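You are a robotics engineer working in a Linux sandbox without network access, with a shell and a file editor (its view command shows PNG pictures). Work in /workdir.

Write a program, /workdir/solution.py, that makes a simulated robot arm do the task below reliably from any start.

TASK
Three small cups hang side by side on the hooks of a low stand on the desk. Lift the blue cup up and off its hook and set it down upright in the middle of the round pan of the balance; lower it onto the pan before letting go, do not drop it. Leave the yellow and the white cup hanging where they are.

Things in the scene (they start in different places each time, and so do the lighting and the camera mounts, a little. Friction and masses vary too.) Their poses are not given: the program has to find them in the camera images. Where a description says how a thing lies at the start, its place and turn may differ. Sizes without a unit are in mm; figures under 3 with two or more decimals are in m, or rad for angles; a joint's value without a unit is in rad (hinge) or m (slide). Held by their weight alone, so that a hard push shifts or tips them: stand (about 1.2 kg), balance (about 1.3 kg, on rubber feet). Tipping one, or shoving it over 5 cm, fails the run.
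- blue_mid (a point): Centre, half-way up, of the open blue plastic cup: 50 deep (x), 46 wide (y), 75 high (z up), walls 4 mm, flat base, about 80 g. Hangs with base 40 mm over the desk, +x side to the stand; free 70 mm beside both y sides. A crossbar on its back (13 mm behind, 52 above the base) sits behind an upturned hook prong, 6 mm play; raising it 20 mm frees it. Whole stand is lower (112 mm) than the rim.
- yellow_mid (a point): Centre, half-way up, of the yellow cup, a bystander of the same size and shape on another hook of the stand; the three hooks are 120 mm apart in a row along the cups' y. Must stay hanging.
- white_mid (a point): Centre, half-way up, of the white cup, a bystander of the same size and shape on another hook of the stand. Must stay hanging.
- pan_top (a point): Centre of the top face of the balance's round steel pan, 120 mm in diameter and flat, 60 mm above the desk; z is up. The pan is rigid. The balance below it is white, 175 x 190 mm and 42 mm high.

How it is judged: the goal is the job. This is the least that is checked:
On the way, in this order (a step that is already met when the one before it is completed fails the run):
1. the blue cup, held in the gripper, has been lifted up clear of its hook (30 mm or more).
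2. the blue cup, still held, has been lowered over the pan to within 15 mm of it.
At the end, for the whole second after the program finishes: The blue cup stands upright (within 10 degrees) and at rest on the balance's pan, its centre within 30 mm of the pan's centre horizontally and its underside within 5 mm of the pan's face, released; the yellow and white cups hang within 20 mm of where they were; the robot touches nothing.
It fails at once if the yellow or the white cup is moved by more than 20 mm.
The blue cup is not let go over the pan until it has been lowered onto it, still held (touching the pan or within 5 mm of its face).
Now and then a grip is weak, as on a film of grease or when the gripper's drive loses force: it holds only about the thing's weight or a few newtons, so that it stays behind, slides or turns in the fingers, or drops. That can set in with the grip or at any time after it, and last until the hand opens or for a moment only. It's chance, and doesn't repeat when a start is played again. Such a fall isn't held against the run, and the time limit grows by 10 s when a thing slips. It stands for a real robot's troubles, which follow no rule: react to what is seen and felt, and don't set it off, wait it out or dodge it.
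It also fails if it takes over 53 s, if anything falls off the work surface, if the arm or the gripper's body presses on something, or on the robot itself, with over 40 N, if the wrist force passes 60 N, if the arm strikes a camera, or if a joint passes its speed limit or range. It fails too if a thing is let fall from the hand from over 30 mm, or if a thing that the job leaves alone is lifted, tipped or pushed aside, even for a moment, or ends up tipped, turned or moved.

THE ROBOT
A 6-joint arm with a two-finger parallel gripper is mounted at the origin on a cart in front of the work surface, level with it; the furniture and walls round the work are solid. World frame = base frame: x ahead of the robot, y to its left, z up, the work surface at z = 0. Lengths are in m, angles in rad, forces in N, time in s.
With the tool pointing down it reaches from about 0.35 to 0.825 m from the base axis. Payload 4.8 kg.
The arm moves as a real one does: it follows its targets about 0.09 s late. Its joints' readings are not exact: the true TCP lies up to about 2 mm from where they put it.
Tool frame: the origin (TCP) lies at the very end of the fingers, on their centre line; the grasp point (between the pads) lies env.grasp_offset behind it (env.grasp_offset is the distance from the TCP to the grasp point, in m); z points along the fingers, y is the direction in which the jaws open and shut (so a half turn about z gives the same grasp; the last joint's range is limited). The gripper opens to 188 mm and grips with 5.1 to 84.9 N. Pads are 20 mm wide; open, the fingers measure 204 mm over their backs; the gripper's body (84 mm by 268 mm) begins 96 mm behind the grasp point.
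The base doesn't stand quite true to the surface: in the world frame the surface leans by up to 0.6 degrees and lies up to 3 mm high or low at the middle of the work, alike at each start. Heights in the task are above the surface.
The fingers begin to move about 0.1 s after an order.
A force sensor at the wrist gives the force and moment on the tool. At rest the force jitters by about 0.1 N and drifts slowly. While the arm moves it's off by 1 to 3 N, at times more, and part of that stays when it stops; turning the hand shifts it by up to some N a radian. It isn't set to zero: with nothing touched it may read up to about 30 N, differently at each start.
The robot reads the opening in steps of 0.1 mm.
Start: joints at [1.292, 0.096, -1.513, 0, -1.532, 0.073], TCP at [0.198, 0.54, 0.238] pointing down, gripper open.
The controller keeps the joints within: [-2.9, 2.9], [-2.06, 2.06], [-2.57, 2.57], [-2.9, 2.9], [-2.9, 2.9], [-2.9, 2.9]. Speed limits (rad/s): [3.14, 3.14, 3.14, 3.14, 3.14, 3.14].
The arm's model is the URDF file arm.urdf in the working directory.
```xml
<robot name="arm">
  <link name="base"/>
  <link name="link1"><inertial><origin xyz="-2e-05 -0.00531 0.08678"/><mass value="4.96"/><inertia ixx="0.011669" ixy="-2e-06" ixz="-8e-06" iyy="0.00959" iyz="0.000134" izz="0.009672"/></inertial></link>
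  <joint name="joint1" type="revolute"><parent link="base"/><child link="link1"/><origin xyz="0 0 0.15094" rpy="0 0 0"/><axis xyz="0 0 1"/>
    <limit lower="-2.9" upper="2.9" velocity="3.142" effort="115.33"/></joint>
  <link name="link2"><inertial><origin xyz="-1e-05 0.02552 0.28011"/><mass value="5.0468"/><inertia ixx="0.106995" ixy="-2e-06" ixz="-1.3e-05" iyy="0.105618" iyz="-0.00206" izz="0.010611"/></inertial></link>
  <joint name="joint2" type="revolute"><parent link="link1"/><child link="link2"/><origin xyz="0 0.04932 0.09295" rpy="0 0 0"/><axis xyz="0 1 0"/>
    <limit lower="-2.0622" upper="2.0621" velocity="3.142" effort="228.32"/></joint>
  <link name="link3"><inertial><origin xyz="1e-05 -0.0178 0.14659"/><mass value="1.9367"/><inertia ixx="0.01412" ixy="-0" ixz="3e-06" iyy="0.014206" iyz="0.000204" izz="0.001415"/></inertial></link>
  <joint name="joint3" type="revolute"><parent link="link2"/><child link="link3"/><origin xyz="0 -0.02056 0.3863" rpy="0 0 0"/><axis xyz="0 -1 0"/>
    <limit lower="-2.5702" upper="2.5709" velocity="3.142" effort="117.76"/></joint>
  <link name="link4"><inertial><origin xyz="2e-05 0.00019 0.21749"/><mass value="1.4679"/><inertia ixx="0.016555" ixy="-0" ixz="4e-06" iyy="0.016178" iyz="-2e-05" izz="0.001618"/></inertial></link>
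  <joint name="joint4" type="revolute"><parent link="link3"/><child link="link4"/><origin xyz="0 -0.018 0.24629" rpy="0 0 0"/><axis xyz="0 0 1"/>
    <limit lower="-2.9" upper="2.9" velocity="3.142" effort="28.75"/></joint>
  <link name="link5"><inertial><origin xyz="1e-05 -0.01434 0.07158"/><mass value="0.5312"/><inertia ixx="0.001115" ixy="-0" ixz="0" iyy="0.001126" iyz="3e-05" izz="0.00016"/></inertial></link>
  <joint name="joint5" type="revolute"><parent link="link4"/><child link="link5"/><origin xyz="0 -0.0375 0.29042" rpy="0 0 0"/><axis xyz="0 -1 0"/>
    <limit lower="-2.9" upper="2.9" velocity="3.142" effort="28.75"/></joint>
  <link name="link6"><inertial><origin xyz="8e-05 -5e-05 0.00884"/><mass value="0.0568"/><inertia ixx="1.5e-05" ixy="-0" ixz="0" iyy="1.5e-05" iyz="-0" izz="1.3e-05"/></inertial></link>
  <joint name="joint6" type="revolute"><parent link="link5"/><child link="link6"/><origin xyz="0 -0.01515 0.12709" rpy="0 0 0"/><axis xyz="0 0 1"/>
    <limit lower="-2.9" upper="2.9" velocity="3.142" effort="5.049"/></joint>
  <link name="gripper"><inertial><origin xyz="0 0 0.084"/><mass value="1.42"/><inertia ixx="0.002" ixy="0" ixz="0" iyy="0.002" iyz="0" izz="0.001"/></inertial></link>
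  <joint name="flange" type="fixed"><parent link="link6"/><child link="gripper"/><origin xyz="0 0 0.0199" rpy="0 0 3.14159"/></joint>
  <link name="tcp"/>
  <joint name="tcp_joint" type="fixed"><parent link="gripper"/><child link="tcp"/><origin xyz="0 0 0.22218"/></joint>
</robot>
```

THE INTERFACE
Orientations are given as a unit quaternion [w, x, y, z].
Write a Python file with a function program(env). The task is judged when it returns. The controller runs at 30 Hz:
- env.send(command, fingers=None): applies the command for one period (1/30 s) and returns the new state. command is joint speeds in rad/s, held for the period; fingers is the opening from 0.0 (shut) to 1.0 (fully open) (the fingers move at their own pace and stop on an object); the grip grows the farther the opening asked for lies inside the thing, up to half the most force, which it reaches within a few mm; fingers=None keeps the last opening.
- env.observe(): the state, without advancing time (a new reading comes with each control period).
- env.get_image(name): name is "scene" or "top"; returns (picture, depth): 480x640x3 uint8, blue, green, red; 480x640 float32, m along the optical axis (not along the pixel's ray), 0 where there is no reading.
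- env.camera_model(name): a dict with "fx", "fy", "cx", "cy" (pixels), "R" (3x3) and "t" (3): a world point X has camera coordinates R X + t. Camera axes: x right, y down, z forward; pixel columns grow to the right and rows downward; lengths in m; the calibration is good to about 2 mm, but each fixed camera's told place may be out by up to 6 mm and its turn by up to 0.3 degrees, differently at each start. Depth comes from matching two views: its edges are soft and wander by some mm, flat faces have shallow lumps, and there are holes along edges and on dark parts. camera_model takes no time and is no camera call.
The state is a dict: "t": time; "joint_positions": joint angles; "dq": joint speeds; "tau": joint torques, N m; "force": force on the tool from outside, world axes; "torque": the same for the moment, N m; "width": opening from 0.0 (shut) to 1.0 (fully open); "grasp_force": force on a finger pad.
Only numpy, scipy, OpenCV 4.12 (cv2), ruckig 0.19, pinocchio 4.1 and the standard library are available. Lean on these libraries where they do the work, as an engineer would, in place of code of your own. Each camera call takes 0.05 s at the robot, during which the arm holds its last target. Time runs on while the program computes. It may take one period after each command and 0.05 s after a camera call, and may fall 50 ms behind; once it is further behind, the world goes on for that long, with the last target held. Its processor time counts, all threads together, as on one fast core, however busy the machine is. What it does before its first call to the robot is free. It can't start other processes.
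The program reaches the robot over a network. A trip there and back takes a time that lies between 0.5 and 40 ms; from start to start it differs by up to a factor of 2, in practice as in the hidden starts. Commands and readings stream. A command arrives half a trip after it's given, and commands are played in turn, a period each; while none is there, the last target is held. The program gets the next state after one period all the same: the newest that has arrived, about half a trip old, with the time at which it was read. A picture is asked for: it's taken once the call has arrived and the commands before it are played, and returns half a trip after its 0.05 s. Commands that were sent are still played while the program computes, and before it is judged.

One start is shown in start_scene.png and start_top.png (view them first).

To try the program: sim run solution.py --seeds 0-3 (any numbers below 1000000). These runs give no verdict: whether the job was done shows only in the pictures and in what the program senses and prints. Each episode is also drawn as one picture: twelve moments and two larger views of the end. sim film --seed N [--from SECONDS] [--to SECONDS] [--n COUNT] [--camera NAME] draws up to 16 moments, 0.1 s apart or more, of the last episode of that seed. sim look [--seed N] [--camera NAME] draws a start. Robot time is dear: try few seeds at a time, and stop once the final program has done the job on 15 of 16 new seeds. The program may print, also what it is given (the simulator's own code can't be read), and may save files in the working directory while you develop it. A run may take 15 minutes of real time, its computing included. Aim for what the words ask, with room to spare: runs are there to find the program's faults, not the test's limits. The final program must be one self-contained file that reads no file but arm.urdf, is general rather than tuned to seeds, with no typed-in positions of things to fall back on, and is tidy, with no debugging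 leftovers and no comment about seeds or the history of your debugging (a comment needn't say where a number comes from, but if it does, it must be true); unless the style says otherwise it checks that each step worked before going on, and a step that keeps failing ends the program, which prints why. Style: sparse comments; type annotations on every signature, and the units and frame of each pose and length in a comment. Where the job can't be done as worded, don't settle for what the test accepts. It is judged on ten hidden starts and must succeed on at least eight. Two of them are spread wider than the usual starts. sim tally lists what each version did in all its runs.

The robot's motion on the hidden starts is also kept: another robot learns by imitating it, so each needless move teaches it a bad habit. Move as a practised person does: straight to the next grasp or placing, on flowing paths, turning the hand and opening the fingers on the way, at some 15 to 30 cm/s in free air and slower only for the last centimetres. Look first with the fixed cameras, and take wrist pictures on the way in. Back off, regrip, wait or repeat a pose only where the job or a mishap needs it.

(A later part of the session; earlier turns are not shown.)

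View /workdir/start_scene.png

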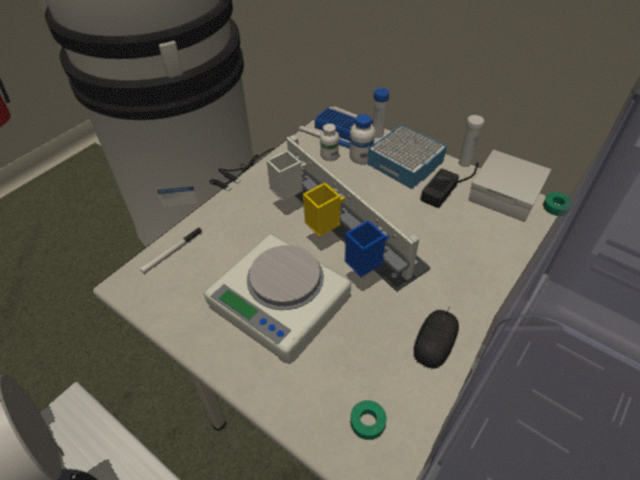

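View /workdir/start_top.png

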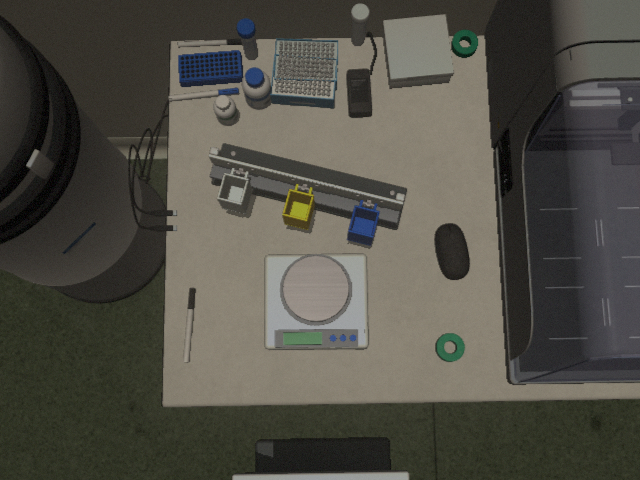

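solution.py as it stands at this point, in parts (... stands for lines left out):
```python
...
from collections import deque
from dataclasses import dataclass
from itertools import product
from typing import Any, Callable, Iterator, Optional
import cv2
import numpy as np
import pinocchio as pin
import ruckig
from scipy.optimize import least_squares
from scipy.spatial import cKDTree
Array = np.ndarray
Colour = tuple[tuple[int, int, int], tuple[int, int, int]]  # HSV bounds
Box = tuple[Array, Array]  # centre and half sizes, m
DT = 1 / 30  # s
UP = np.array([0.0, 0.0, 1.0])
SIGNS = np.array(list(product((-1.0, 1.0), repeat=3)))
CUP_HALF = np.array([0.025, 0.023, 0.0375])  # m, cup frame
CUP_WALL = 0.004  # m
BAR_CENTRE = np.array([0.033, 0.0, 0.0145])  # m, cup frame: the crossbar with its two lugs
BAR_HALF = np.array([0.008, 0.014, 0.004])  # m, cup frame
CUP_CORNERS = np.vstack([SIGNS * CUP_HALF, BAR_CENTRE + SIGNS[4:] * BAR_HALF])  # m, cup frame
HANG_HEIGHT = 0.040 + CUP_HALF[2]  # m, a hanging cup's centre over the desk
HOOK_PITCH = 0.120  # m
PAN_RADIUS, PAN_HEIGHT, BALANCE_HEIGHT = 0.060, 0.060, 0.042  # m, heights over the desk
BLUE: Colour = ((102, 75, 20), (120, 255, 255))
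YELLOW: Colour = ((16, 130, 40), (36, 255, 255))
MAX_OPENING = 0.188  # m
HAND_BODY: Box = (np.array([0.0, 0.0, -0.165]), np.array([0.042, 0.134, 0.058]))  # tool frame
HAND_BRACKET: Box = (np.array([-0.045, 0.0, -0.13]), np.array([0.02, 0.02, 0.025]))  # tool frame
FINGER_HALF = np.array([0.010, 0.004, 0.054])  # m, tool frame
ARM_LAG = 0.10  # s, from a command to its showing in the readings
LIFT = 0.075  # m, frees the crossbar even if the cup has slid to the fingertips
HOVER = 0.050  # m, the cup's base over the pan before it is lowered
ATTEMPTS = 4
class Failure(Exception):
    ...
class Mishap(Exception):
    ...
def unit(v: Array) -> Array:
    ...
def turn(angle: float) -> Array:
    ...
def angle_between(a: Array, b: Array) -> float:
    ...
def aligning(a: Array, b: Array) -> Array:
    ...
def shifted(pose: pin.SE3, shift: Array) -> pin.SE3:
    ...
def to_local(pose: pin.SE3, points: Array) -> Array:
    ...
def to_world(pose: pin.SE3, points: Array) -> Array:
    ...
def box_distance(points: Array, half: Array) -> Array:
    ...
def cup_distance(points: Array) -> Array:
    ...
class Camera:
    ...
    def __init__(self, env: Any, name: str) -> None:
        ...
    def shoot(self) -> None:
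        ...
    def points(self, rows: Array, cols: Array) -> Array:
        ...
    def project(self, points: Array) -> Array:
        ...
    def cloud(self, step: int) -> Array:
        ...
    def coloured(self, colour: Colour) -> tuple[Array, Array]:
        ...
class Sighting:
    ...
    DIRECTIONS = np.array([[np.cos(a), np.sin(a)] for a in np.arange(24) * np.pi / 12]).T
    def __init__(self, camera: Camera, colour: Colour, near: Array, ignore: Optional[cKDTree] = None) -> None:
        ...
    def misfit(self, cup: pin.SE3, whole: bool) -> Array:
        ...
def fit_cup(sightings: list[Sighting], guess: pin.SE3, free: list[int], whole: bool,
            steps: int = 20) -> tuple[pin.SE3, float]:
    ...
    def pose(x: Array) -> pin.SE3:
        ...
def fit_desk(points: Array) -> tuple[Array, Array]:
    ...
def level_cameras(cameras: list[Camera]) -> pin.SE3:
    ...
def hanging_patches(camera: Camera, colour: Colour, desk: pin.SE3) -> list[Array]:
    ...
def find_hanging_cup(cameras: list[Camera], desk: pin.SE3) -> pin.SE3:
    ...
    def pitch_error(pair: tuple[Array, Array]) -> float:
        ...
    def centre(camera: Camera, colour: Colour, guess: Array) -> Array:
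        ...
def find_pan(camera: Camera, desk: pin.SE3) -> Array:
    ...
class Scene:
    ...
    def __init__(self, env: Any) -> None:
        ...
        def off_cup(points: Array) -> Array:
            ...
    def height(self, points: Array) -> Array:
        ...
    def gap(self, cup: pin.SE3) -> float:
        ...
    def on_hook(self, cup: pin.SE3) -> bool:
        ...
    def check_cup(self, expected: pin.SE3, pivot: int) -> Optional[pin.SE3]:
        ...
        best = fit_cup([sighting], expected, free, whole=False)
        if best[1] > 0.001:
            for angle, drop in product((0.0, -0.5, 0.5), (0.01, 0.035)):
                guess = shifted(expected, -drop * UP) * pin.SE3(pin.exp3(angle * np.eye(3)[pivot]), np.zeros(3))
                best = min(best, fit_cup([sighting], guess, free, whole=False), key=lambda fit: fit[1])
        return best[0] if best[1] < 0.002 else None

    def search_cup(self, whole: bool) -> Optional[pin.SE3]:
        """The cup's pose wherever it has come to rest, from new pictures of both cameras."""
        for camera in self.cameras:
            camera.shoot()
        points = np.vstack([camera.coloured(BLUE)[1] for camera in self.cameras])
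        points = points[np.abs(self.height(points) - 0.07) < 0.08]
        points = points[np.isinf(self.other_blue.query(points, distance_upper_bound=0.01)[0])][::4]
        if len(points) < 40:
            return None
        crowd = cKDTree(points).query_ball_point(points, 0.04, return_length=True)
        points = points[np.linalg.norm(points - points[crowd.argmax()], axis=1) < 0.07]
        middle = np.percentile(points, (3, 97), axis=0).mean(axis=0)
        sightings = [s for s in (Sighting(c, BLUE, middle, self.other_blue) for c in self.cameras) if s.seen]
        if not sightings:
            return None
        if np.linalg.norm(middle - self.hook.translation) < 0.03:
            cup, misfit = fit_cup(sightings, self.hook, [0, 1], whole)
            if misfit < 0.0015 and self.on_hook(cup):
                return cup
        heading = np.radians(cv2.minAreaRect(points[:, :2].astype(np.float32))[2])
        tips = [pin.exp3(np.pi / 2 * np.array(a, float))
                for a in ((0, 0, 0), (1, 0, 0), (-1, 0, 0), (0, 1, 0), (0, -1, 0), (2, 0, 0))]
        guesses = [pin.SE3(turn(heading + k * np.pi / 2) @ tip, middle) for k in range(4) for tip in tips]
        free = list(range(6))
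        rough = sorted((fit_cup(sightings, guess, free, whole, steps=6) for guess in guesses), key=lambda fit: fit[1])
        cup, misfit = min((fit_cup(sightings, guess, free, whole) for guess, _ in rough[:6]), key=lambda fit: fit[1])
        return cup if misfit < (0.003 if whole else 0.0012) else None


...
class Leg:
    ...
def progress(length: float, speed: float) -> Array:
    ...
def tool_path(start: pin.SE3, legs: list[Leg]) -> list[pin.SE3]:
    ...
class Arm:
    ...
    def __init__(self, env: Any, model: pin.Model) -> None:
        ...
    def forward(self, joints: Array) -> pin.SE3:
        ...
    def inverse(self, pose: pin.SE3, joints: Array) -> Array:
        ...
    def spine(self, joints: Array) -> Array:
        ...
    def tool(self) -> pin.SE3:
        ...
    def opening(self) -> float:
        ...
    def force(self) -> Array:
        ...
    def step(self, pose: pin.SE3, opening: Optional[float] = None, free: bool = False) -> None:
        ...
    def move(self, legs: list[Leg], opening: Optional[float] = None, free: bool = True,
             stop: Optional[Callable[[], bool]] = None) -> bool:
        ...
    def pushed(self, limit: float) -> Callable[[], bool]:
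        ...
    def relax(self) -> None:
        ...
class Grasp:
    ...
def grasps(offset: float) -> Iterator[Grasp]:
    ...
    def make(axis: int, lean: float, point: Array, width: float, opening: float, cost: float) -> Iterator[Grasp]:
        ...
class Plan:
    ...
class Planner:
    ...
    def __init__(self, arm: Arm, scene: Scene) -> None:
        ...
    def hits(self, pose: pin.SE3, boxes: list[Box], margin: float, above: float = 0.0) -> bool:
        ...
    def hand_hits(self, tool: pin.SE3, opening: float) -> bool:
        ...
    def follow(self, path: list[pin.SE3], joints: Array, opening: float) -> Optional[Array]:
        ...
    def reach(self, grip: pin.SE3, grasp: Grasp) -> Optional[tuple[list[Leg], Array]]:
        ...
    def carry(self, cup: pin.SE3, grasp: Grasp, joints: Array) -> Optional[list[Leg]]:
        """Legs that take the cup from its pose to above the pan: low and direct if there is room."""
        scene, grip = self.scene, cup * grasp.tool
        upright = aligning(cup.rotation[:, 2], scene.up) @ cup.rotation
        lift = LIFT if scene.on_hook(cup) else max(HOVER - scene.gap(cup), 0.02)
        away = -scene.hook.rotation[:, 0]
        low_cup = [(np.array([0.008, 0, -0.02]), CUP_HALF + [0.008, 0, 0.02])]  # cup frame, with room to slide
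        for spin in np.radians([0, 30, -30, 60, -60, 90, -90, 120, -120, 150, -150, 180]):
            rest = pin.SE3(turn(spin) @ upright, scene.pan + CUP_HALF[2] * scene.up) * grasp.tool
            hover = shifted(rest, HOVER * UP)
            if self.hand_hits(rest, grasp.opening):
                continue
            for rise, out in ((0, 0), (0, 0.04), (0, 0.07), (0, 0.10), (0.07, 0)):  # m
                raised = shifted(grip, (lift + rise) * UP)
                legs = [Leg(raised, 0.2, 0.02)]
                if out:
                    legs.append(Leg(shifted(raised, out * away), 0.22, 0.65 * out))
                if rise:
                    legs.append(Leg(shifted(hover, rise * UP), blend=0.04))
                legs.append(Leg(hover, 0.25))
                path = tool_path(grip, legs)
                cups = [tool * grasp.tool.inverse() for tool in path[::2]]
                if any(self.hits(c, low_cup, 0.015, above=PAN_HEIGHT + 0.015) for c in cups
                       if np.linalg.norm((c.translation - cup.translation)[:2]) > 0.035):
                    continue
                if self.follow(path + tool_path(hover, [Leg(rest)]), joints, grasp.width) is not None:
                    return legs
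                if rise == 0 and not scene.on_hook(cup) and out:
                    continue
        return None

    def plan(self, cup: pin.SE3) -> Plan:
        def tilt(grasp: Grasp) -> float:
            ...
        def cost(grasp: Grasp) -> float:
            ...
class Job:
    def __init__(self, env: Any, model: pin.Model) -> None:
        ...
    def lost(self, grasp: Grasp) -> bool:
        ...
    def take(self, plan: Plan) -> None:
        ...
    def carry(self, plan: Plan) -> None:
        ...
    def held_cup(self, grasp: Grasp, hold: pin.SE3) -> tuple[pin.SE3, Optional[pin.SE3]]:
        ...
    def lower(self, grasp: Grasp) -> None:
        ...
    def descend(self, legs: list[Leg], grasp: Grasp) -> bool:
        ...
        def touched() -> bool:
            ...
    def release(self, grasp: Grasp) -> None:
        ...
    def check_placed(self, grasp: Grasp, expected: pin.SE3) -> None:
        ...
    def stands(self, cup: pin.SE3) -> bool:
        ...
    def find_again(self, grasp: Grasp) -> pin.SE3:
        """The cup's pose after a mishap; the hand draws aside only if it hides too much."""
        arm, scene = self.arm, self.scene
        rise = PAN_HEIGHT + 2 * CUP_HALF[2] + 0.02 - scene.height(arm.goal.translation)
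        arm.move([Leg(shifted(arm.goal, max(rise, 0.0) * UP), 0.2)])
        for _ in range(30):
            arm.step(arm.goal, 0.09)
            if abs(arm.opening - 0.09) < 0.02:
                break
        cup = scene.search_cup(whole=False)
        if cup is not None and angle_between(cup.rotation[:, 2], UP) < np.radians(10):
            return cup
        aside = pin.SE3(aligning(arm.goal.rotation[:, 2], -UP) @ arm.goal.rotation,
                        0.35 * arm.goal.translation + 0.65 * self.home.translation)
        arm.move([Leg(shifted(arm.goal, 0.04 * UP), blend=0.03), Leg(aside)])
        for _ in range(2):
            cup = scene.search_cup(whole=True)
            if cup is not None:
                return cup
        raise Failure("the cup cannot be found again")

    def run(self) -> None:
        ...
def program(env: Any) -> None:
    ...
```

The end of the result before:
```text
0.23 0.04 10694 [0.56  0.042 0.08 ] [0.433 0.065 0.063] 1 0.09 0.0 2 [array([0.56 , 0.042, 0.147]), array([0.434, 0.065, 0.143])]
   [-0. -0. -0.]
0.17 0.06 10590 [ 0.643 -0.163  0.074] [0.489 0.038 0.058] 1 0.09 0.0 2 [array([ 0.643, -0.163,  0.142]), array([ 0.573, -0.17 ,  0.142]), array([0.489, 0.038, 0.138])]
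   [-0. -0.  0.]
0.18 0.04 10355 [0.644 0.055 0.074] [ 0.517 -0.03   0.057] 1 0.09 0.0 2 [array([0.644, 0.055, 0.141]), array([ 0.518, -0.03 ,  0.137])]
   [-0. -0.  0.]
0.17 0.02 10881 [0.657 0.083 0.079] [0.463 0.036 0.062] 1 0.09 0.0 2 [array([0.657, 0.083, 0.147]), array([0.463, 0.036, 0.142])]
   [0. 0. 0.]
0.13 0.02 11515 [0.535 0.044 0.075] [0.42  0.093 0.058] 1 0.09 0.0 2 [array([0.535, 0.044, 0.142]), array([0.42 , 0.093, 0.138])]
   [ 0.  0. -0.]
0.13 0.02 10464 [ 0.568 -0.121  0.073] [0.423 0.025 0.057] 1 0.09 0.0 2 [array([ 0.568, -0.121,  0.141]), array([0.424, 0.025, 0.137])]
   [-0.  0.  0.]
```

```bash
cd /workdir; python3 - <<'E'
s=open('solution.py').read()
s=s.replace("""                if rise == 0 and not scene.on_hook(cup) and out:
                    continue
""","")
open('solution.py','w').write(s)
E
cat > dev/tail.py <<'E'

import pickle, time
LOG=[];IMS=[];FAULT=None
def _wrap(cls,name,show=None):
    f=getattr(cls,name)
    def g(self,*a,**k):
        try:
            r=f(self,*a,**k)
        finally:
            pass
        print(f"  [{ENV.observe()['t']:.2f}] {name}", show(self,a,r) if show else "")
        return r
    setattr(cls,name,g)
def _p(c): return None if c is None else (c.translation.round(4).tolist(), np.degrees(pin.rpy.matrixToRpy(c.rotation)).round(0).tolist())
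def _d(s,a,r):
    if r is None: return None
    D=a[0].inverse()*r
    return (D.translation*1e3).round(1).tolist(), np.degrees(pin.log3(D.rotation)).round(1).tolist(), 'gap',round(s.gap(r)*1e3,1),'off',((r.translation-s.pan)[:2]*1e3).round(1).tolist()
_wrap(Scene,'check_cup',_d);_wrap(Scene,'search_cup',lambda s,a,r:_p(r))
_wrap(Planner,'plan',lambda s,a,r:(_p(a[0]),r.grasp.axis,r.grasp.width,round(r.grasp.cost,2),len(r.reach),len(r.carry)))
_wrap(Job,'take',lambda s,a,r:('trim',(s.arm.trim*1e3).round(1).tolist(),'err',((s.arm.tool.translation-a[0].reach[-1].pose.translation)*1e3).round(1).tolist(),round(s.arm.opening*1e3,1),round(s.arm.state['grasp_force'],1)))
_wrap(Job,'descend',lambda s,a,r:(r,round((s.arm.tool.translation[2]-a[0][-1].pose.translation[2]-.007)*1e3,1)))
class Proxy:
    def __init__(s,e): s.e=e;s.grasp_offset=e.grasp_offset;s.f=None
    def camera_model(s,n): return s.e.camera_model(n)
    def observe(s): return s.e.observe()
    def get_image(s,n):
        r=s.e.get_image(n);IMS.append((n,s.e.observe()['t'],r,s.e.camera_model(n)));return r
    def send(s,c,f=None):
        if f is not None: s.f=f
        if FAULT: f=FAULT(s.f)
        st=s.e.send(c,f);LOG.append(np.r_[st['t'],st['joint_positions'],st['force'],st['width']*188,st['grasp_force'],c]);return st
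_program=program
def program(env):
    global ENV
    ENV=env
    try: _program(Proxy(env))
    finally:
        pickle.dump((np.array(LOG),IMS),open(f"dev/run_{time.time_ns()}.pkl","wb"))
E
cat solution.py dev/tail.py > dev/logged.py; sim run dev/logged.py --seeds 102-105
```

```text
seed 102: ran (9.41 s, 0.1 s of it while the program computed)
  peaks (forces smoothed over 0.04 s; joint_speed as a share of its limit): {'wrist_N': 11.07, 'joint_speed': 0.22}
  printed:
      [0.20] plan (([0.6335, 0.0174, 0.0769], [0.0, 0.0, 19.0]), 1, np.float64(0.046), np.float64(0.0), 2, 2)
      [4.27] take ('trim', [-0.5, 4.5, -2.4], 'err', [-0.5, 2.5, -1.8], 45.7, 42.4)
      [5.86] check_cup ([1.3, 1.8, -0.4], [0.0, -1.4, -0.0], 'gap', 49.0, 'off', [0.8, 2.0])
      [6.96] descend (True, np.float64(-0.4))
      [8.11] check_cup ([-0.9, -1.8, 4.3], [0.0, -1.5, -0.0], 'gap', 3.0, 'off', [-0.1, -2.1])
    done: the blue cup stands on the pan
seed 103: ran (10.26 s, 0.12 s of it while the program computed)
  peaks (forces smoothed over 0.04 s; joint_speed as a share of its limit): {'wrist_N': 10.39, 'joint_speed': 0.19}
  printed:
      [0.22] plan (([0.6294, -0.095, 0.0739], [0.0, 0.0, 30.0]), 1, np.float64(0.046), np.float64(0.0), 2, 3)
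      [4.58] take ('trim', [0.3, 4.4, -2.4], 'err', [-0.1, 2.3, -1.9], 45.7, 42.4)
      [6.74] check_cup ([1.8, 2.7, -2.2], [-0.0, -0.7, -0.0], 'gap', 47.5, 'off', [0.3, 3.2])
      [7.81] descend (True, np.float64(0.2))
      [8.96] check_cup ([0.3, -0.2, 3.7], [-0.0, -2.5, -0.0], 'gap', 2.4, 'off', [0.5, -0.0])
    done: the blue cup stands on the pan
seed 104: ran (9.6 s, 0.12 s of it while the program computed)
  peaks (forces smoothed over 0.04 s; joint_speed as a share of its limit): {'wrist_N': 11.71, 'joint_speed': 0.19}
  printed:
      [0.23] plan (([0.5951, 0.0166, 0.0711], [-0.0, 0.0, -18.0]), 1, np.float64(0.046), np.float64(0.0), 2, 2)
      [4.22] take ('trim', [-0.7, 4.1, -2.3], 'err', [-0.7, 2.0, -1.8], 45.7, 42.4)
      [6.05] check_cup ([3.3, -0.1, -3.3], [0.0, 1.9, 0.0], 'gap', 45.9, 'off', [3.3, -1.0])
      [7.15] descend (True, np.float64(-0.6))
      [8.30] check_cup ([5.8, -0.0, -1.4], [0.0, -0.2, 0.0], 'gap', -2.2, 'off', [5.7, -1.7])
    done: the blue cup stands on the pan
seed 105: ran (9.4 s, 0.12 s of it while the program computed)
  peaks (forces smoothed over 0.04 s; joint_speed as a share of its limit): {'wrist_N': 8.43, 'joint_speed': 0.17}
  printed:
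      [0.23] plan (([0.6283, 0.2183, 0.0765], [0.0, 0.0, -4.0]), 1, np.float64(0.046), np.float64(0.0), 2, 3)
      [3.79] take ('trim', [-1.7, 3.6, -2.6], 'err', [-1.4, 1.2, -2.3], 45.7, 42.4)
      [5.88] check_cup ([0.2, -0.2, 1.7], [0.0, -0.3, 0.0], 'gap', 51.5, 'off', [0.3, -0.2])
      [6.95] descend (True, np.float64(-0.4))
      [8.10] check_cup ([1.2, -0.5, 4.4], [0.0, -0.2, 0.0], 'gap', 4.2, 'off', [1.3, -0.7])
    done: the blue cup stands on the pan
seed 102 drawn, picture: /workdir/pics/film_11_102.png
seed 103 drawn, picture: /workdir/pics/film_11_103.png
seed 104 drawn, picture: /workdir/pics/film_11_104.png
seed 105 drawn, picture: /workdir/pics/film_11_105.png
4 run
```

View /workdir/pics/film_11_103.png

```bash
cd /workdir; cat > dev/plot.py <<'E'
import pickle,glob,sys,numpy as np,pinocchio as pin,cv2
m=pin.buildModelFromUrdf('arm.urdf');d=m.createData();np.set_printoptions(suppress=True,precision=1,linewidth=200,threshold=100000)
fs=sorted(glob.glob('dev/run_*.pkl'))[-int(sys.argv[1]):]
rows=[]
for f in fs:
    L,I=pickle.load(open(f,'rb'));P=[]
    for r in L: pin.framesForwardKinematics(m,d,r[1:7]);P.append(d.oMf[m.getFrameId('tcp')].translation.copy())
    P=np.array(P);F=L[:,7:10]-L[0,7:10];t=L[:,0];sx=1700/t[-1]
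    im=np.full((330,1750,3),255,'u1')
    def pl(y,c): cv2.polylines(im,[np.c_[t*sx,y].astype(np.int32)],False,c)
    for k in(-10,-5,0,5,10): cv2.line(im,(0,120-k*8),(1750,120-k*8),(220,220,220))
    for k in range(int(t[-1])+1): cv2.putText(im,f'|{k}',(int(k*sx),12),0,.4,0)
    for k,c in enumerate([(0,0,255),(0,160,0),(255,0,0)]): pl(120-F[:,k]*8,c)
    pl(325-np.r_[0,np.linalg.norm(np.diff(P,axis=0),axis=1)*30]*300,(0,0,0));pl(325-L[:,10]*.6,(255,0,255));pl(325-P[:,2]*500,(0,140,255));pl(325-L[:,11],(200,200,0))
    rows.append(im)
cv2.imwrite('dev/z.png',np.vstack(rows))
E
python3 dev/plot.py 4
```

View /workdir/dev/z.png

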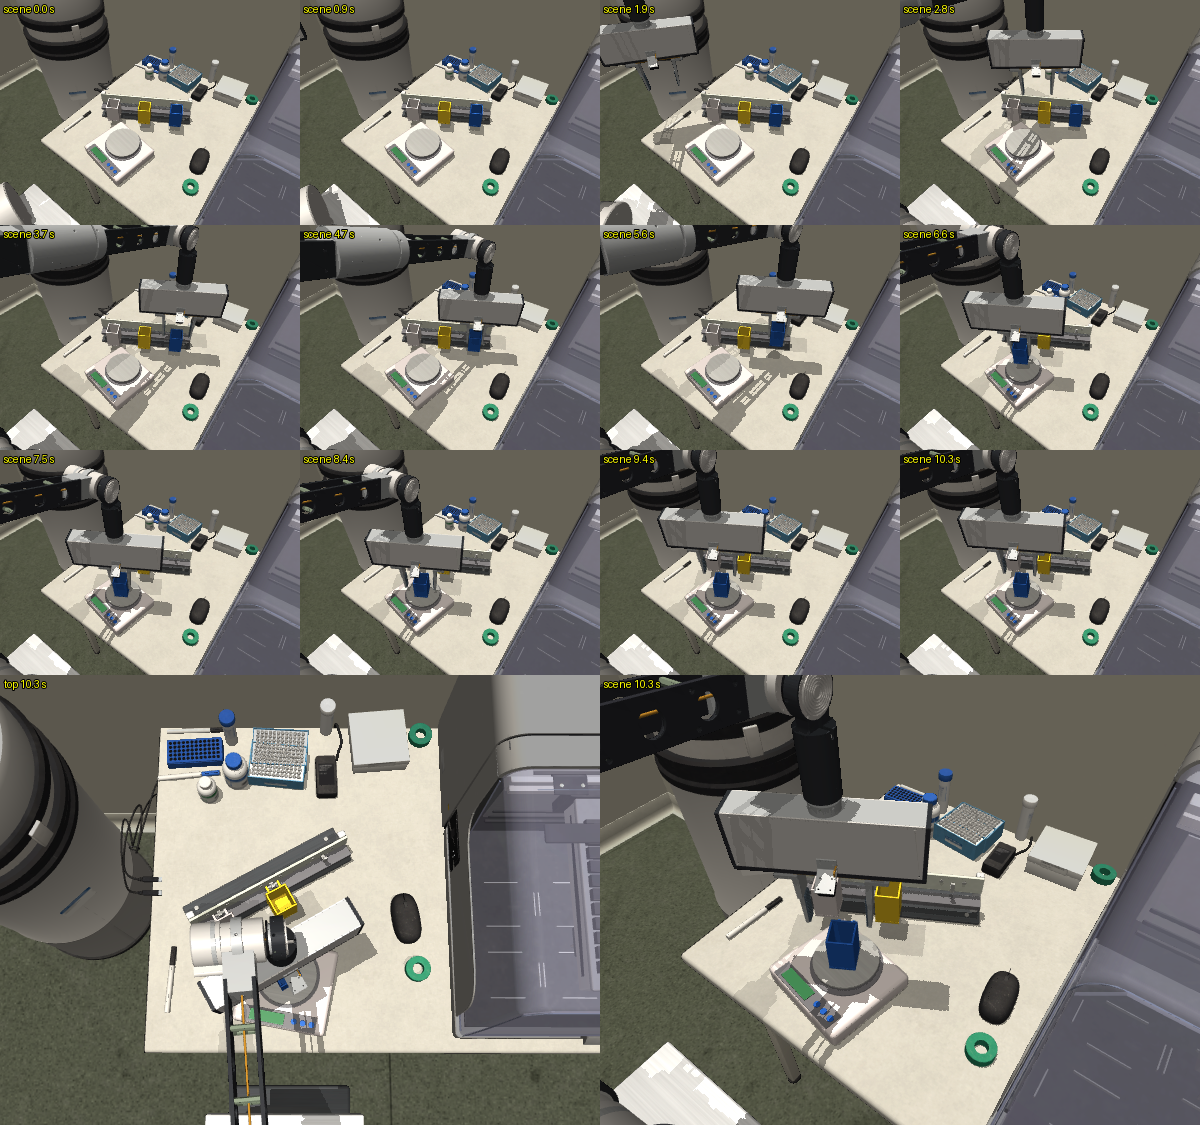

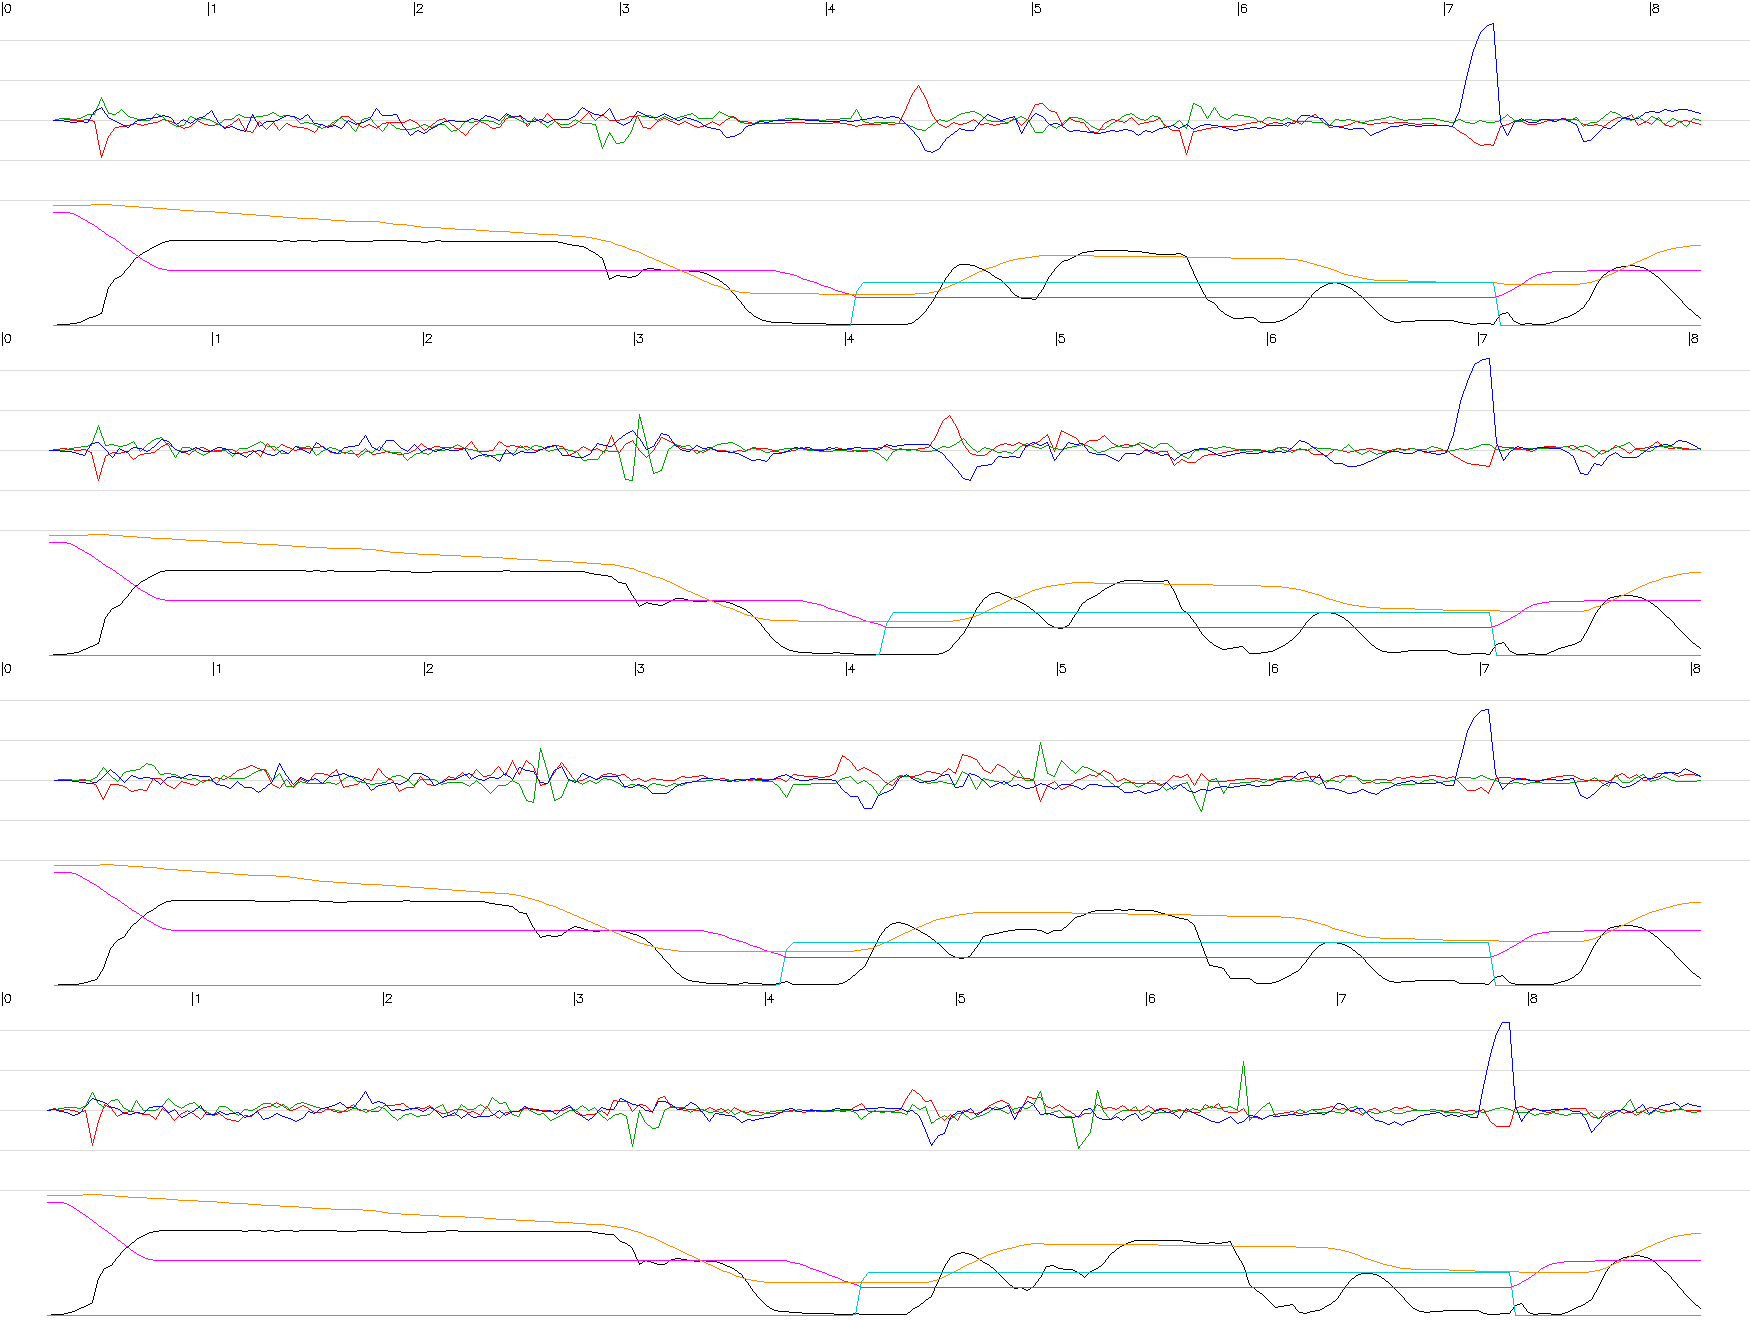

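```bash
cd /workdir; cat > dev/t4.py <<'E'
import pickle,glob,sys,numpy as np,pinocchio as pin,cv2
m=pin.buildModelFromUrdf('arm.urdf');d=m.createData();np.set_printoptions(suppress=True,precision=1,linewidth=200,threshold=100000)
out=[]
for f in sorted(glob.glob('dev/run_*.pkl'))[-int(sys.argv[1]):]:
    L,I=pickle.load(open(f,'rb'));P=[]
    for r in L: pin.framesForwardKinematics(m,d,r[1:7]);P.append(d.oMf[m.getFrameId('tcp')].translation.copy())
    P=np.array(P)*1e3;k=np.argmax(L[:,11]>20)
    print(np.c_[(P-P[k])[k:k+30],(L[:,7:10]-L[k-3,7:10])[k:k+30]][3:].T)
    a=I[1][2][0];b=[i for i in I if i[0]=='scene'][-1][2][0]
    out.append(cv2.resize(np.clip(cv2.absdiff(a,b).astype(int)*4,0,255).astype('u1')[110:370,170:490],None,fx=2,fy=2))
while len(out)%2: out.append(out[0]*0)
cv2.imwrite('dev/z.png',np.vstack([np.hstack(out[i:i+2]) for i in range(0,len(out),2)]))
E
python3 dev/t4.py 4
```

View /workdir/dev/z.png

```text
[[  0.    0.    0.    0.   -0.   -0.2  -0.9  -2.2  -3.7  -4.4  -4.2  -3.5  -2.7  -1.6  -0.7  -0.2   0.2   0.5   0.6   0.6   0.   -1.2  -2.1  -3.8  -7.4 -12.6 -18.7]
 [  0.    0.    0.    0.   -0.   -0.1  -0.2  -0.3  -0.3  -0.1   0.    0.1   0.1   0.2   0.3   0.2  -0.   -0.2  -0.3  -0.5  -0.6  -0.6  -0.8  -0.7   0.2   1.7   3.4]
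 [ -0.   -0.   -0.   -0.    0.    0.1   0.3   1.    3.    6.9  12.2  18.4  25.1  31.8  38.2  44.5  50.4  55.9  60.8  65.   68.4  71.   73.8  76.   77.   77.   76.8]
 [ -0.3  -0.1  -0.3  -0.2   1.3   3.3   4.6   3.2   0.9  -0.2  -0.6   0.1  -0.2  -0.2   0.3  -0.2  -0.2  -0.4  -0.1  -0.1   0.7  -0.4   0.6   2.3   2.3   1.5   1.3]
 [ -0.3  -0.4  -0.4  -0.5  -0.5  -0.8  -1.3  -1.4  -0.6  -0.1  -0.2   0.1   0.6   0.8   1.    0.6  -0.1  -0.2  -0.3  -0.4  -0.    0.4  -0.1  -1.7  -1.6  -0.7  -1.1]
 [  0.6   0.4   0.5   0.4  -0.1  -1.   -2.   -3.7  -3.9  -3.4  -2.2  -1.5  -0.9  -1.1  -1.2  -0.    0.8   0.5   0.    0.4   0.6  -1.6  -0.1   1.    0.6  -0.4  -0.2]]
[[ -0.   -0.   -0.   -0.   -0.1  -0.3  -0.9  -2.2  -3.7  -4.4  -4.3  -3.7  -2.7  -1.6  -0.7  -0.3   0.1   0.3   0.5   0.4  -0.2  -1.4  -2.2  -4.6  -8.9 -14.5 -20.7]
 [  0.1   0.1   0.1   0.1   0.1   0.1   0.2   0.4   0.5   0.6   0.7   0.7   0.6   0.4   0.2  -0.1  -0.3  -0.6  -0.9  -1.4  -2.   -2.5  -3.2  -4.   -4.9  -5.9  -7. ]
 [ -0.   -0.   -0.   -0.    0.    0.1   0.3   0.9   2.8   6.5  11.7  18.   24.8  31.6  38.2  44.5  50.4  55.9  60.8  65.1  68.5  71.2  74.   76.1  76.8  76.8  76.5]
 [  0.    0.1   0.3   0.3   1.6   3.6   4.4   3.    0.7  -0.5  -0.6  -0.6  -0.1   0.6   0.8   0.6   0.9   0.5   0.7   1.2   1.9  -0.1   2.5   2.    1.5   0.6   1.2]
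 [  0.    0.2  -0.   -0.    0.    0.6   0.4   0.9   1.6   0.6  -0.2   0.5   0.1  -0.1  -0.1  -0.3   0.5   0.9   0.6   0.3   0.7   0.3   0.2   0.4   0.6   0.8   0.5]
 [  0.5   0.5   0.5   0.6  -0.1  -0.6  -1.7  -2.6  -3.7  -3.9  -2.2  -2.1  -2.   -1.   -1.1  -1.   -1.1   0.4   0.7   0.4   0.8  -1.5  -0.3   0.7   0.5   0.6  -0.5]]
[[  0.1   0.1   0.1   0.1   0.1  -0.1  -0.7  -1.6  -2.1  -2.3  -2.2  -1.9  -1.1  -0.3   0.3   0.7   0.9   1.1   1.2   1.    0.4  -0.7  -1.5  -3.6  -7.6 -13.  -18.6]
 [ -0.   -0.   -0.   -0.   -0.   -0.1  -0.4  -0.9  -1.3  -1.6  -1.5  -1.   -0.4   0.2   0.5   0.7   0.8   0.8   0.9   0.8   0.5   0.1  -0.3  -1.1  -1.9  -2.   -1.7]
 [ -0.   -0.   -0.   -0.   -0.    0.1   0.4   1.5   3.4   7.   12.1  18.3  25.1  32.   38.7  45.   51.   56.5  61.5  65.7  69.1  71.9  74.7  76.9  77.9  78.   77.8]
 [  0.4   0.4   0.2   0.3   0.8   3.    2.3   1.1   1.5   1.1   0.5  -0.4  -0.8   0.3   0.4   0.4   0.7   1.    0.9   0.6   1.4   0.7   3.1   2.8   2.5   1.3   0.7]
 [ -0.3  -0.2  -0.2  -0.2  -0.2   0.4   0.7  -0.2   0.1  -0.4  -1.6  -0.5   0.2   0.8   0.6   0.6   0.2  -0.2  -0.1  -0.   -0.2  -0.3   1.3   0.8  -1.    0.4   0.1]
 [  0.    0.2   0.1   0.1  -0.1  -1.1  -2.1  -2.1  -3.5  -3.6  -1.9  -1.6  -1.2   0.2   0.7   0.1  -0.2  -0.2  -0.    0.6   0.7  -1.   -0.8   0.9   0.6  -0.1  -1. ]]
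[[ -0.   -0.   -0.   -0.   -0.1  -0.5  -1.5  -2.9  -3.7  -4.   -3.7  -3.2  -2.7  -1.9  -1.   -0.2   0.6   1.    1.    0.8   0.1  -1.1  -2.2  -3.3  -6.1  -9.9 -14.5]
 [  0.1   0.1   0.1   0.    0.1   0.5   0.9   1.5   1.7   1.7   1.5   1.3   1.    0.5   0.2  -0.1  -0.5  -0.8  -1.1  -1.6  -2.2  -2.9  -3.8  -4.9  -5.9  -7.5 -10.4]
 [ -0.   -0.   -0.   -0.    0.    0.    0.2   0.8   2.7   6.5  11.9  18.2  25.   31.9  38.5  44.8  50.7  56.2  61.2  65.4  68.8  71.4  74.   76.3  77.4  77.6  77.3]
 [ -0.1  -0.    0.    0.2   1.6   2.8   2.2   1.3   1.3  -0.5  -1.1  -0.3  -1.2   0.1  -0.1  -0.3  -0.    0.7   1.1   1.3   0.9  -0.2  -0.    1.8   1.6   1.7   0.6]
 [ -0.2  -0.1  -0.3  -0.3  -0.4   0.8   0.2   0.5  -1.6  -0.9  -0.6  -1.1  -0.3  -0.4  -1.1  -0.7  -0.5  -0.1   0.5   0.   -0.3   0.2   0.3   0.3   0.8   2.4  -0.5]
 [  0.3   0.2   0.1   0.1  -0.2  -0.1  -0.9  -2.6  -4.5  -3.3  -3.   -0.9  -0.3  -0.3   0.1  -0.7  -0.2   0.2   0.1   0.1   0.5  -1.2   0.2   1.1   0.6  -0.6  -0.5]]
```

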